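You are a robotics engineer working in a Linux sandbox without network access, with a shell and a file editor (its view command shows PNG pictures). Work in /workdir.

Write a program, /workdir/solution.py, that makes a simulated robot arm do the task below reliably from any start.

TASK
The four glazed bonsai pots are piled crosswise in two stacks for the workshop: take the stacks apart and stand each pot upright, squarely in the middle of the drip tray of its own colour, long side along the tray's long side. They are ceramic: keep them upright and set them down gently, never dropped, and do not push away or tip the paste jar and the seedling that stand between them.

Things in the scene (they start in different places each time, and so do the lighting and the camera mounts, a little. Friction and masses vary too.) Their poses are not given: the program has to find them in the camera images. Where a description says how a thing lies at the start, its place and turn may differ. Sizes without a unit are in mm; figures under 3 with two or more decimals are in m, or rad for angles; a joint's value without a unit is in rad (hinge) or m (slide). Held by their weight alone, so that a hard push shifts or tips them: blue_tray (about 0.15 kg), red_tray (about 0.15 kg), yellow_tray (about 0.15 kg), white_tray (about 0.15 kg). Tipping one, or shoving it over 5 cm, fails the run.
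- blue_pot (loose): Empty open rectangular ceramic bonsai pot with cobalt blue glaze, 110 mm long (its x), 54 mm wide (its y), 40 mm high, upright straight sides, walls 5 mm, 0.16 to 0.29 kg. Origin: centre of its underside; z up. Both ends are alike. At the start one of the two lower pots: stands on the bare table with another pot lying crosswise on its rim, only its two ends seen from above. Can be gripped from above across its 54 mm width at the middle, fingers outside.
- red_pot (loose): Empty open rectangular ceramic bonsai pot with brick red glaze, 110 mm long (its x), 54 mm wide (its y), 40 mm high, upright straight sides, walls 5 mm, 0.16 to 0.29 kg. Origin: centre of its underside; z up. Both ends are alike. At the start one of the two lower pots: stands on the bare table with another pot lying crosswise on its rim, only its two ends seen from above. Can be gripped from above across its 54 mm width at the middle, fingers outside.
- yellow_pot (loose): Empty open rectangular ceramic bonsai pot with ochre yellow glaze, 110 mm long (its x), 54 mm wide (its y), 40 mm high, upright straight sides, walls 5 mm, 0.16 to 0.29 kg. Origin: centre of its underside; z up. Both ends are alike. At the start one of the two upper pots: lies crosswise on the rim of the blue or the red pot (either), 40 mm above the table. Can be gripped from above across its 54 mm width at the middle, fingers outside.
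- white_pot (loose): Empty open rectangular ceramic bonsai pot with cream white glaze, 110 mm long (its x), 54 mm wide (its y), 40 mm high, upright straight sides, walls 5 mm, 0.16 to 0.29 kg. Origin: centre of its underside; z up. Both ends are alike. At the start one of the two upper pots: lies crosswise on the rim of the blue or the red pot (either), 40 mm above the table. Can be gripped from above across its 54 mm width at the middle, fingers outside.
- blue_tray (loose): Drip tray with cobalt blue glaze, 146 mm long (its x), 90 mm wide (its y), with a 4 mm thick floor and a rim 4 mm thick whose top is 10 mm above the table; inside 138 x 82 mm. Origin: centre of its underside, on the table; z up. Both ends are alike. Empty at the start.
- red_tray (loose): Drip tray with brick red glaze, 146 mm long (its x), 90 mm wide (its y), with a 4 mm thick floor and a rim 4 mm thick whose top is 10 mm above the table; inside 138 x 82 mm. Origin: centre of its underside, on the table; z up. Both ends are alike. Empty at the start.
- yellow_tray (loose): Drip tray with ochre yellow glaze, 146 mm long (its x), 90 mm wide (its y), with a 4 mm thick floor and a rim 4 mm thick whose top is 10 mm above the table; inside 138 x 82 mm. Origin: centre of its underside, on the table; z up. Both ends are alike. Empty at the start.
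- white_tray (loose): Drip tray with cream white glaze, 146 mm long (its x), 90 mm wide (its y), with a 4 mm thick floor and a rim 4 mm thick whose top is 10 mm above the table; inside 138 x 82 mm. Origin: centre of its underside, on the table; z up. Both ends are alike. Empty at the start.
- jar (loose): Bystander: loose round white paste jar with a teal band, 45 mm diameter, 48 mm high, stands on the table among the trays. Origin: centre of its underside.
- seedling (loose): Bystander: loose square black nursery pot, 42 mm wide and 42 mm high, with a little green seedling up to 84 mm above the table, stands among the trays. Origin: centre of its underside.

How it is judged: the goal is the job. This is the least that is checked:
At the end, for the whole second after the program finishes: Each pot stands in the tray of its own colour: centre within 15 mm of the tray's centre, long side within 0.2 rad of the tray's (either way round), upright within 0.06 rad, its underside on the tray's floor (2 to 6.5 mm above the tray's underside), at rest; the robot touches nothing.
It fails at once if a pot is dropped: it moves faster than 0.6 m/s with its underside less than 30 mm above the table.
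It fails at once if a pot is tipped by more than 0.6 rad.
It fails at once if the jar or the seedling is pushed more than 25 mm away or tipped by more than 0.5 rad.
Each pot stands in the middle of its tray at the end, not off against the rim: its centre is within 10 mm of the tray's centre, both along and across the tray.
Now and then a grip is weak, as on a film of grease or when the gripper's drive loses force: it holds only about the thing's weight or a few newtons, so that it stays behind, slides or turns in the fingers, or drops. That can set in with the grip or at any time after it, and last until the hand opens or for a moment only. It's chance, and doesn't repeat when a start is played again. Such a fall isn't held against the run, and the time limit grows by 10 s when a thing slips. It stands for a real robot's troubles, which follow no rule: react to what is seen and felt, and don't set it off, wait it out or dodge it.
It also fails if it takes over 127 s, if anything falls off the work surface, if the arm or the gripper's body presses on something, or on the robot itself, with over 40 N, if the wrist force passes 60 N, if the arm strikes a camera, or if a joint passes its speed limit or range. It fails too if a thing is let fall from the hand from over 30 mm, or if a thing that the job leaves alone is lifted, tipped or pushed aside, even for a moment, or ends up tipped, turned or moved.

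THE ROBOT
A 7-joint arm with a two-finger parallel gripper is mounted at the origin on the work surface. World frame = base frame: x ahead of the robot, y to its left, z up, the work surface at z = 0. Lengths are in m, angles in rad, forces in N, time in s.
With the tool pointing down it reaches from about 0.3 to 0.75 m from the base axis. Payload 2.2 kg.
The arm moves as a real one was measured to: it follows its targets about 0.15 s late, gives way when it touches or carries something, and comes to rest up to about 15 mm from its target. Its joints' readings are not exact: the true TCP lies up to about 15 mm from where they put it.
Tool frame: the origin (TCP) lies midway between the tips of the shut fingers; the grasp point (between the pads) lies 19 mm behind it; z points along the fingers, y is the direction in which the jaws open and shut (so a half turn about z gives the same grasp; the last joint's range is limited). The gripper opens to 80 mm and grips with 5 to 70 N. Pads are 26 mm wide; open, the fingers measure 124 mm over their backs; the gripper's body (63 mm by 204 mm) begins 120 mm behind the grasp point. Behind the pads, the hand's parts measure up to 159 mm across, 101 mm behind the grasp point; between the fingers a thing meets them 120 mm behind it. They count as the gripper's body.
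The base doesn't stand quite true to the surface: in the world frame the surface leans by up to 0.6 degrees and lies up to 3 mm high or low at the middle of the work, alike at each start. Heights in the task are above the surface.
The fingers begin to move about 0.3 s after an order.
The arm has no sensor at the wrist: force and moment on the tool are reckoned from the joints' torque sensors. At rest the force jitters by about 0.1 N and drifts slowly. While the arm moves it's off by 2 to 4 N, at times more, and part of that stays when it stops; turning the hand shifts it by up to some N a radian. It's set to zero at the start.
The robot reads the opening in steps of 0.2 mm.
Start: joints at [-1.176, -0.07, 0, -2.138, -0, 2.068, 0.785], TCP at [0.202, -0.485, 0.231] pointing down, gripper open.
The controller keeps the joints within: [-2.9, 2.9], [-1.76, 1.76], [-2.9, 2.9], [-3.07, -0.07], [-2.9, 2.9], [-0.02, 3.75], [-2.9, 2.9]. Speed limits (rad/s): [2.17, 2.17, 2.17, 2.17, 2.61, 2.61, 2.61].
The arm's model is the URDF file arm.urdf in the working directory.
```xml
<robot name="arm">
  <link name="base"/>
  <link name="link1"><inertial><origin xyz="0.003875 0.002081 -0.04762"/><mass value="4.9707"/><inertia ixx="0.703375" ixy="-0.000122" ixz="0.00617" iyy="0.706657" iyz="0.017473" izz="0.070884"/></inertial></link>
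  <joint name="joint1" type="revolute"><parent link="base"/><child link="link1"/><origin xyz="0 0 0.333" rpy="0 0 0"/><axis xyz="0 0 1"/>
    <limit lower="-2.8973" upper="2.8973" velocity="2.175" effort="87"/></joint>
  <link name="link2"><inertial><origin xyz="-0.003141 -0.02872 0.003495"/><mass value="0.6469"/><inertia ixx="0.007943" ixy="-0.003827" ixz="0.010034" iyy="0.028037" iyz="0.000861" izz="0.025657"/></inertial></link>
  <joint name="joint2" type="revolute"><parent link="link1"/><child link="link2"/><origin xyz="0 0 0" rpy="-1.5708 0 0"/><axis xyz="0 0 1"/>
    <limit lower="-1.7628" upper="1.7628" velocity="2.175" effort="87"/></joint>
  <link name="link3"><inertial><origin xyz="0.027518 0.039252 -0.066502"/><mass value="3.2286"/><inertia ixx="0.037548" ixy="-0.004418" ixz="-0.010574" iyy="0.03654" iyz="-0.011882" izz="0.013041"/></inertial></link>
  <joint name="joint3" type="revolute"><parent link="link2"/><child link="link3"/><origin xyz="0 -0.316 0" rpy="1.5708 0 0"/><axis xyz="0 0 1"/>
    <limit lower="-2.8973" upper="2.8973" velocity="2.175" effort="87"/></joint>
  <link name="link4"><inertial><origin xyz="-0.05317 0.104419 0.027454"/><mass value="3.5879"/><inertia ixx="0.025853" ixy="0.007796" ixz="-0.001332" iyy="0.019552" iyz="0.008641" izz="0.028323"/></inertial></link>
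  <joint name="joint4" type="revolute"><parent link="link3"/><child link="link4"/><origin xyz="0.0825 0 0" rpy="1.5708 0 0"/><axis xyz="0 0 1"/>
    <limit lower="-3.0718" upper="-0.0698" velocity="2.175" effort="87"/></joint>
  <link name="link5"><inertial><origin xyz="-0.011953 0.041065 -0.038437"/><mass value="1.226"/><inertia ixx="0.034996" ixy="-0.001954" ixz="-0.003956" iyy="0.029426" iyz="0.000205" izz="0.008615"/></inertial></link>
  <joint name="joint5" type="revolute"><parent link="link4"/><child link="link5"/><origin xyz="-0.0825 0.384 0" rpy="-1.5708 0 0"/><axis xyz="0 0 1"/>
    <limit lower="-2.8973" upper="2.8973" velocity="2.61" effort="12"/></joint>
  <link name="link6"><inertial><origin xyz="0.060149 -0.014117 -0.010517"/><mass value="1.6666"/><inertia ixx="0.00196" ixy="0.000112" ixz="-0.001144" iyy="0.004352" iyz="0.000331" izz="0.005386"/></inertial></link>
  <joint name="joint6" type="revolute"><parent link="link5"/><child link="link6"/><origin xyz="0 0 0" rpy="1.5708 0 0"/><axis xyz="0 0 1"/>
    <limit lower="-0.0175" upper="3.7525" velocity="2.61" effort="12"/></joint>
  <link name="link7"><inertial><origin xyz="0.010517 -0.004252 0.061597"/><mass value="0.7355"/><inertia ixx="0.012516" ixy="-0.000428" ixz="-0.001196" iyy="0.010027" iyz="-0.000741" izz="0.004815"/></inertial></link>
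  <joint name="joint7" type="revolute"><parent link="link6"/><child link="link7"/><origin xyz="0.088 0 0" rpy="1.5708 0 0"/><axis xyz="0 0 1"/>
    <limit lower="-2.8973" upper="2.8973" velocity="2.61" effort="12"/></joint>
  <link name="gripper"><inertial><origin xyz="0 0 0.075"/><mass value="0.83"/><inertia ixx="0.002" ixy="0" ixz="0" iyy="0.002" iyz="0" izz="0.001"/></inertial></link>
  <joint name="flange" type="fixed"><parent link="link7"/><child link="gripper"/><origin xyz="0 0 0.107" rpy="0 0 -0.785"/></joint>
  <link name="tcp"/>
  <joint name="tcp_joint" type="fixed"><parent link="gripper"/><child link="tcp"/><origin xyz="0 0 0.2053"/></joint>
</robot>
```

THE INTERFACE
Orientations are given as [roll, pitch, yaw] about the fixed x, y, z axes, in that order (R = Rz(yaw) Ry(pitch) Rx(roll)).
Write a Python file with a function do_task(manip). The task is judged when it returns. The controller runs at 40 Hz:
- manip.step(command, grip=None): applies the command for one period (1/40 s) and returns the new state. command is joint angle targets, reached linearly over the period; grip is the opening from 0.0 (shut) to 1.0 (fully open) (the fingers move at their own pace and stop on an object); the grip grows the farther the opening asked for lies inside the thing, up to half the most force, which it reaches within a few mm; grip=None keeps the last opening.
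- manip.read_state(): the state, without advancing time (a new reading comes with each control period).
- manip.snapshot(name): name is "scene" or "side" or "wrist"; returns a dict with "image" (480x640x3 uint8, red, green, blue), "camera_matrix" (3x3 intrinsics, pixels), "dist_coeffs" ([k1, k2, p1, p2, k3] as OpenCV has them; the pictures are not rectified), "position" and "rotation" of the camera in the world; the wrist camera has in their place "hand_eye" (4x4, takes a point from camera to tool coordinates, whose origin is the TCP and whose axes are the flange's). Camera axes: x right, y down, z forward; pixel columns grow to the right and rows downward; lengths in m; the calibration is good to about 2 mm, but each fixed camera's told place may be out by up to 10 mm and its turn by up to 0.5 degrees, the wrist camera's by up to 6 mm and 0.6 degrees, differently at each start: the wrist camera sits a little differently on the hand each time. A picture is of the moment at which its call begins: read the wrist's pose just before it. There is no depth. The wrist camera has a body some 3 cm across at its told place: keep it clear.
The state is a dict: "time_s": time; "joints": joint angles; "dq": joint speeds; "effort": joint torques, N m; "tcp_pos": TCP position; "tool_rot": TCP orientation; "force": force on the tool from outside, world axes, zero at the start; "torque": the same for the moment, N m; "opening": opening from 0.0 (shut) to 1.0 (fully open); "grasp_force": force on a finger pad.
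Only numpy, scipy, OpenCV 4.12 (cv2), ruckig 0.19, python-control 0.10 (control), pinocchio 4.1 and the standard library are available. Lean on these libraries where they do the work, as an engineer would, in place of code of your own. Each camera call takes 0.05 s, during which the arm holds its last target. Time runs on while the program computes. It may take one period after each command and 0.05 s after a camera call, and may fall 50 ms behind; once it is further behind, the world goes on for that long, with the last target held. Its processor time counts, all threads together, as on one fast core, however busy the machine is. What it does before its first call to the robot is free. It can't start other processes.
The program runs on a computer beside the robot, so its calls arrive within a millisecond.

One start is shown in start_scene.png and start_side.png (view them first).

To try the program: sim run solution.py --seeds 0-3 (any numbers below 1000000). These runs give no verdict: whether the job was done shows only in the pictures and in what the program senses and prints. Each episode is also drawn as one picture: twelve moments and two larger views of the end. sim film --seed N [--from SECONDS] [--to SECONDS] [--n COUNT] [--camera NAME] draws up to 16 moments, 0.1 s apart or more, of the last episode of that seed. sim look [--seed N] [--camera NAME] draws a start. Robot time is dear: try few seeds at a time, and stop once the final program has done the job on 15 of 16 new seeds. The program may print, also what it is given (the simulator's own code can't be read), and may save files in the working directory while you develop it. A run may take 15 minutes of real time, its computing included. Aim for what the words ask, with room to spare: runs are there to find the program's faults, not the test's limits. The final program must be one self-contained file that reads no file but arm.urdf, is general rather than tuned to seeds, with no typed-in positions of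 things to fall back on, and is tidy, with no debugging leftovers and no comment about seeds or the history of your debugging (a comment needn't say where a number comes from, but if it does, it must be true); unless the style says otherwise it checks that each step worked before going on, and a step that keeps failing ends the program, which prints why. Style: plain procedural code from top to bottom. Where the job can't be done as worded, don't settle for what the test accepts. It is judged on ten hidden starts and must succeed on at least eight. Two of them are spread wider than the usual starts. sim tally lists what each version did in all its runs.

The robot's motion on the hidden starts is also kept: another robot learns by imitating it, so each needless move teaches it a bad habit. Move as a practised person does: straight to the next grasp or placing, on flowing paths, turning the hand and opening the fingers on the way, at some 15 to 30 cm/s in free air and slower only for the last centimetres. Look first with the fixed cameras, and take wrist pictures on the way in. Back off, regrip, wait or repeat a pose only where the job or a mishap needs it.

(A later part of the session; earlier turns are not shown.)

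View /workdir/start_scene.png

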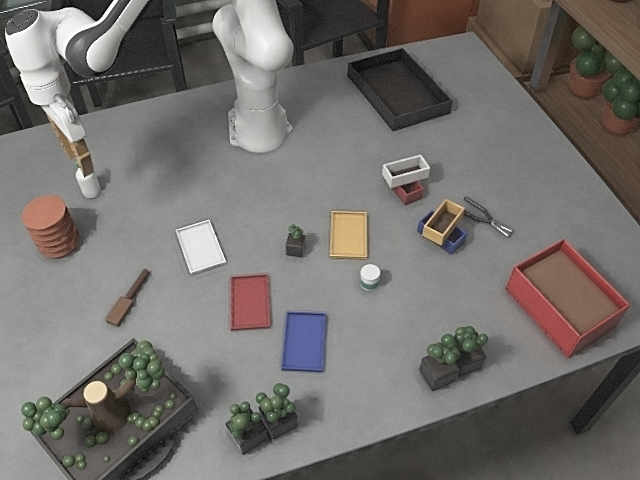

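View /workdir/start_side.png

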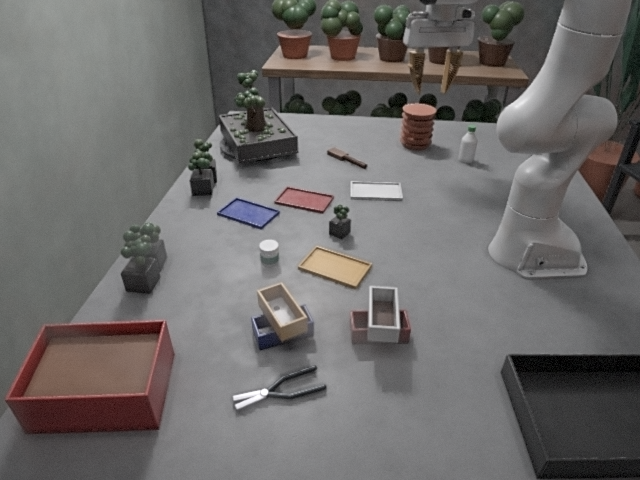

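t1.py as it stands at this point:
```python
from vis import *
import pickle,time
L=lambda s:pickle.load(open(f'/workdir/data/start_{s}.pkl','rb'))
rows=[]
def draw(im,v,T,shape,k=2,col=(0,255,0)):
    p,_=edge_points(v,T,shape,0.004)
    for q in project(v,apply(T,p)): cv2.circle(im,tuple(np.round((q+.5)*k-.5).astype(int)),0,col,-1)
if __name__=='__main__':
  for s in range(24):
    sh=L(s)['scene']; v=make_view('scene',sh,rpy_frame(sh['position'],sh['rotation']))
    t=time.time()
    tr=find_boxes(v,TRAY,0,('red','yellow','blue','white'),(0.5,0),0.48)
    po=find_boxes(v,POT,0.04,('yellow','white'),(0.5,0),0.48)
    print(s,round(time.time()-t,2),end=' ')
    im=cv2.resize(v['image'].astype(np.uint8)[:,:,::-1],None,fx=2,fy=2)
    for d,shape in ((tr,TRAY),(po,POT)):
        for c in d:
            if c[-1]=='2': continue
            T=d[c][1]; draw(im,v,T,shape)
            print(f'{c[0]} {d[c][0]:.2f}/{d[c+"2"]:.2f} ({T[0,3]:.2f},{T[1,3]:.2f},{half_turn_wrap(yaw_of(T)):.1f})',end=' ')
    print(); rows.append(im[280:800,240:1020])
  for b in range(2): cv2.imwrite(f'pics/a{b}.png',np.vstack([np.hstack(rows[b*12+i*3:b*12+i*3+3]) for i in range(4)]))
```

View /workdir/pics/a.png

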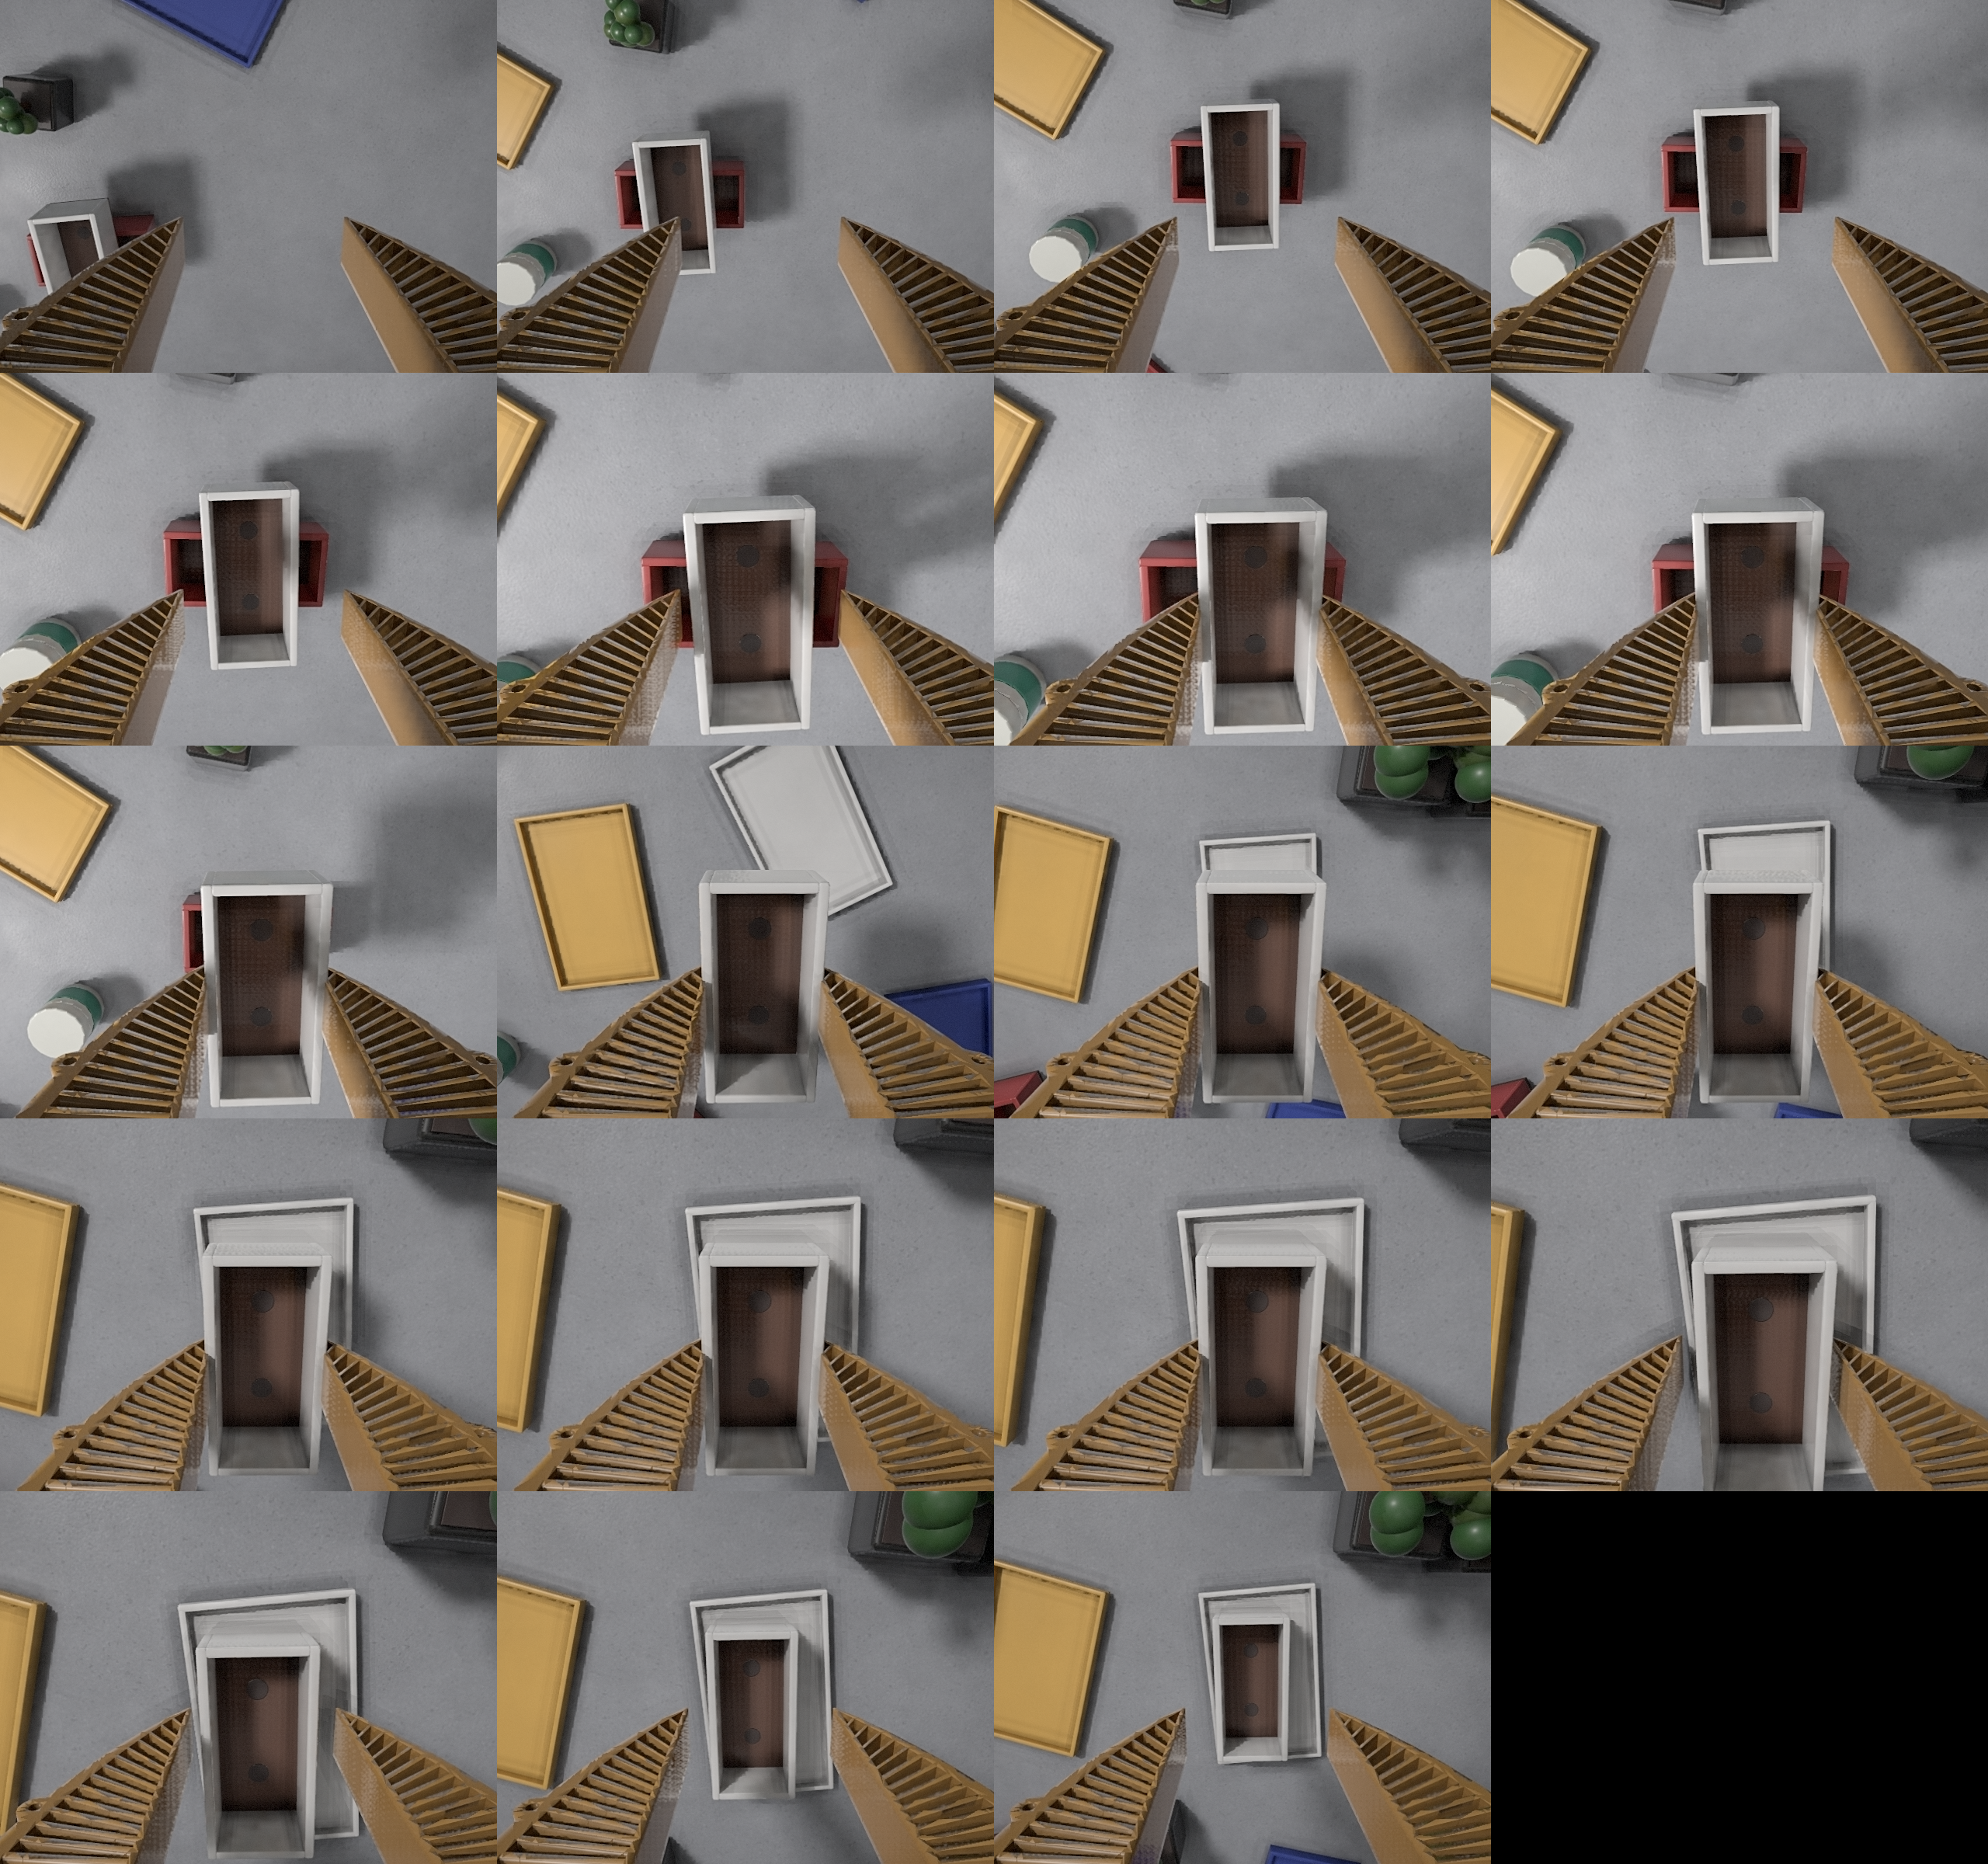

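```bash
cd /workdir; cat > t3.py <<'E'
import pickle,numpy as np
from scipy.optimize import least_squares
log,shots,tr,po=pickle.load(open('data/ident.pkl','rb'))
np.set_printoptions(precision=4,suppress=True,linewidth=200)
t=np.array([l[3]['time_s'] for l in log]); c=np.array([l[1] for l in log]); q=np.array([l[3]['joints'] for l in log]); dq=np.array([l[3]['dq'] for l in log])
a=np.gradient(dq,t,axis=0)
for j in (0,1,3,5,6):
    m=(abs(dq[:,j])>0.02)&(t<17)
    A=np.c_[dq[:,j],np.sign(dq[:,j]),a[:,j],np.ones(len(t))][m]; x=np.linalg.lstsq(A,(c-q)[m,j],rcond=None)[0]
    print(j,x,np.std(A@x-(c-q)[m,j]))
print(q[130:140].std(0),dq[130:140].std(0))
for l in log[300:335]+log[640:665]: s=l[3]; print(f"{s['time_s']:.3f} {s['tcp_pos'][2]*1e3:.1f} {s['opening']*80:.1f} {s['grasp_force']:.1f}",s['force'])
E
python t3.py
cat > t4.py <<'E'
from t1 import *
np.set_printoptions(precision=1,suppress=True,linewidth=200)
log,shots,tr,po=pickle.load(open('data/ident.pkl','rb'))
FREE=(0.01,0.01,0.01,0.02,0.1,0.1)
def wv(s,sh):
    tool=rpy_frame(s['tcp_pos'],s['tool_rot']); v=make_view('wrist',sh,tool@sh['hand_eye'])
    g=s['opening']*0.04
    for side in (-1,1):
        hide(v,apply(tool,np.array([[x,side*y,z] for x in (-.013,.013) for y,z in ((g,0.002),(g+.003,0.002),(g,-.1),(g+.03,-.1))])),5)
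    return v,tool
ims=[]
for i,(s,sh) in enumerate(shots):
    t0=time.time(); v,tool=wv(s,sh); im=v['image'].astype(np.uint8)[:,:,::-1].copy(); im[v['hidden']>0]//=2
    if 1<=i<=5:
        T=search_box(v,po,POT,.008,.03,.015,.1); T=search_box(v,T,POT,.006,.008,.012,.05);T,su=polish_box(v,T,POT,.004,UPRIGHT)
        print(i,'pot',T[:3,3]*1e3,round(yaw_of(T),3),round(su,2),round(time.time()-t0,3)); draw(im,v,T,POT,1)
        H=np.linalg.inv(tool)@T
    if 6<=i<=15:
        T=search_box(v,tool@H,POT,.006,.006,.006,.05); T,su=polish_box(v,T,POT,.004,FREE);T,su=polish_box(v,T,POT,.004,FREE); H=np.linalg.inv(tool)@T
        print(i,'held',H[:3,3]*1e3,np.degrees(Rotation.from_matrix(H[:3,:3]).as_euler('xyz')),round(su,2),round(time.time()-t0,3)); draw(im,v,T,POT,1)
    if i>=9:
        hide(v,box_corners(T,POT),4)
        T2=search_box(v,tr,TRAY,.006,.025,.015,.08); T2=search_box(v,T2,TRAY,.005,.006,.012,.04);T2,su=polish_box(v,T2,TRAY,.003,UPRIGHT)
        print(i,'   tray',T2[:3,3]*1e3,round(yaw_of(T2),3),round(su,2),round(time.time()-t0,3)); draw(im,v,T2,TRAY,1,(0,0,255))
    ims.append(im)
print(po[:3,3]*1e3,yaw_of(po),tr[:3,3]*1e3,yaw_of(tr))
ims=[ims[i] for i in (1,4,5,8,9,10,11,12,14)]
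cv2.imwrite('pics/a.png',np.vstack([np.hstack(ims[i*3:i*3+3]) for i in range(3)]))
E
python t4.py
```

View /workdir/pics/a.png

```text
0 [0.1537 0.0117 0.0061 0.0039] 0.005657782830911154
1 [ 0.2099  0.0096  0.0176 -0.007 ] 0.009418686420831159
3 [0.2289 0.0059 0.011  0.0031] 0.012065379065960327
5 [ 0.1663  0.0354  0.015  -0.0113] 0.011652266810134055
6 [ 0.1748  0.0156  0.0097 -0.0145] 0.008698185074234942
[0. 0. 0. 0. 0. 0. 0.] [0.0009 0.0008 0.001  0.0007 0.0012 0.0012 0.0006]
8.383 55.4 71.5 0.0 [-0.6072 -1.9481 -1.7834]
8.408 55.5 69.2 0.0 [-0.3003 -2.017  -1.8711]
8.433 55.5 66.9 0.0 [-0.4662 -1.8717 -1.8378]
8.458 55.4 64.3 0.0 [-0.6426 -1.9328 -1.7524]
8.483 55.5 62.0 0.1 [-0.0896 -1.409  -2.2422]
8.508 55.5 59.5 0.1 [-0.5229 -1.7967 -2.5257]
8.533 55.5 57.0 0.1 [-0.5033 -1.4485 -2.8224]
8.558 55.5 54.5 0.4 [ 0.0233 -1.1258 -3.2265]
8.583 55.5 52.1 25.5 [-0.4031 -1.3779 -2.8436]
8.608 55.5 51.9 34.9 [-0.3849 -1.1956 -3.0089]
8.633 55.5 51.9 34.9 [-0.5421 -0.9088 -2.436 ]
8.658 55.5 51.9 34.9 [-0.5129 -0.9572 -2.4907]
8.683 55.5 51.9 34.9 [-0.6116 -0.7501 -2.5069]
8.708 55.5 51.9 34.9 [-0.3872 -1.0083 -2.374 ]
8.733 55.5 51.9 34.9 [-0.6178 -0.977  -2.4954]
8.758 55.5 51.9 34.9 [-0.5157 -0.7808 -2.3871]
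8.783 55.5 51.9 34.9 [-0.5124 -0.7594 -2.2184]
8.808 55.5 51.9 34.9 [-0.4031 -1.0836 -2.5875]
8.833 55.5 51.9 34.9 [-0.6519 -1.0175 -2.1087]
8.858 55.5 51.9 34.9 [-0.3936 -1.0339 -2.4964]
8.883 55.5 51.9 34.9 [-0.7409 -1.0161 -2.4806]
8.908 55.5 51.9 34.9 [-0.7161 -0.8184 -2.4674]
8.933 55.5 51.9 34.9 [-0.5528 -0.7404 -2.3515]
8.958 55.5 51.9 34.9 [-0.5636 -0.8346 -2.4052]
8.983 55.5 51.9 34.9 [-0.4639 -0.9029 -2.4168]
9.008 55.5 51.9 34.9 [-0.625  -0.7934 -2.5162]
9.033 55.5 51.9 34.9 [-0.5998 -0.7124 -2.6601]
9.058 55.5 51.9 34.9 [-0.7083 -0.8261 -2.4642]
9.083 55.5 51.9 34.9 [-0.5032 -0.7191 -2.471 ]
9.108 55.5 51.9 34.9 [-0.6707 -0.5059 -2.4553]
9.133 55.5 51.9 34.9 [-0.4254 -0.8681 -2.6105]
9.158 55.5 51.9 34.9 [-0.4684 -0.7707 -2.4708]
9.183 55.5 51.9 34.9 [-0.6217 -0.8986 -2.5997]
9.208 55.5 51.9 34.9 [-0.6495 -0.9408 -2.2715]
9.233 55.5 51.9 34.9 [-0.5426 -0.8812 -2.5773]
17.283 26.9 51.4 35.0 [-0.2443 -0.9543 -2.3995]
17.308 26.0 51.4 35.0 [-0.9118  0.6329 -1.6926]
17.333 25.1 51.4 35.0 [-4.8069  0.9578 11.1277]
17.358 25.0 51.4 35.0 [-4.8056  0.3761  4.4509]
17.383 25.1 51.4 35.0 [-3.4155  1.1347  3.7862]
17.408 25.1 51.4 35.0 [-4.3161  1.1255  4.348 ]
17.433 25.1 51.4 35.0 [-4.1434  0.7492  3.7942]
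17.458 25.0 51.4 35.0 [-4.1964  0.8251  4.6711]
17.483 25.0 51.4 35.0 [-4.5058  0.789   5.5665]
17.508 24.9 51.4 35.0 [-4.3567  0.8719  5.9249]
17.533 24.9 51.4 35.0 [-4.5549  1.0424  6.5094]
17.558 24.9 51.4 35.0 [-4.7324  1.3511  7.2094]
17.583 24.8 51.4 35.0 [-4.6459  1.3295  7.9456]
17.608 24.8 51.4 35.0 [-4.6251  1.2962  8.6054]
17.633 24.8 51.4 35.0 [-4.5815  1.2686  9.2718]
17.658 24.7 51.4 35.0 [-4.9587  1.3524  9.7967]
17.683 24.7 51.4 35.0 [-4.9601  1.8033 10.5466]
17.708 24.7 51.4 35.0 [-5.0612  1.9061 10.843 ]
17.733 24.6 51.4 35.0 [-5.0865  1.9793 11.2812]
17.758 24.6 51.4 35.0 [-4.7389  2.1626 11.5197]
17.783 24.6 51.4 35.0 [-5.0783  2.1712 11.9441]
17.808 24.5 51.4 35.0 [-5.1631  2.4131 12.511 ]
17.833 24.5 51.4 35.0 [-5.0725  2.3564 13.107 ]
17.858 24.5 51.4 35.0 [-5.0216  2.3608 13.3071]
17.883 24.5 51.4 35.0 [-4.9885  2.5904 13.4311]
1 pot [450.3 -15.6  39.8] 2.235 0.91 0.017
2 pot [452.5 -15.9  40.1] 2.231 0.93 0.02
3 pot [452.2 -15.2  40.1] 2.232 0.92 0.017
4 pot [451.8 -14.1  40.3] 2.233 0.92 0.017
5 pot [451.  -12.4  40.2] 2.235 0.88 0.019
6 held [ 0.9 -0.3 14.9] [178.6  -1.2 179.5] 0.9 0.012
7 held [ 1.  -0.3 14.8] [178.6  -1.3 179.5] 0.89 0.013
8 held [ 1.  -0.3 14.9] [178.7  -1.3 179.4] 0.9 0.012
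9 held [ 0.9  0.4 17. ] [-179.7   -0.7  180. ] 0.86 0.013
9    tray [ 705.5 -163.9    7.2] 0.391 0.9 0.024
10 held [ 1.1  0.3 16.6] [-180.    -0.8  179.9] 0.85 0.011
10    tray [ 708.7 -169.9    9. ] 0.389 0.99 0.018
11 held [ 1.3  0.3 16.2] [179.9  -0.8 180. ] 0.82 0.013
11    tray [ 707.7 -168.    -5.3] 0.388 0.93 0.021
12 held [ 1.3  0.3 16.2] [180.   -0.9 179.9] 0.81 0.011
12    tray [ 707.6 -166.6   -3.7] 0.392 0.91 0.021
13 held [ 1.1  0.3 16.4] [179.9  -0.7 180. ] 0.81 0.015
13    tray [ 707.6 -165.9   -2.6] 0.392 0.91 0.028
14 held [ 1.6  0.4 15.6] [-179.7   -1.1  179.9] 0.74 0.014
14    tray [ 706.8 -163.5    4.2] 0.394 0.92 0.028
15 held [-1.3  6.  11.5] [-179.2    0.1  179.6] 0.56 0.014
15    tray [ 709.7 -165.3    4.9] 0.41 0.83 0.03
16    tray [ 710.9 -168.4   -1.1] 0.413 0.87 0.02
17    tray [ 710.7 -168.5    5.4] 0.418 0.94 0.021
18    tray [ 712.2 -173.5    5.3] 0.416 0.98 0.02
[451.9 -14.   40. ] 2.1916664736592537 [ 707.6 -155.6    0. ] 0.34018311101620796
```

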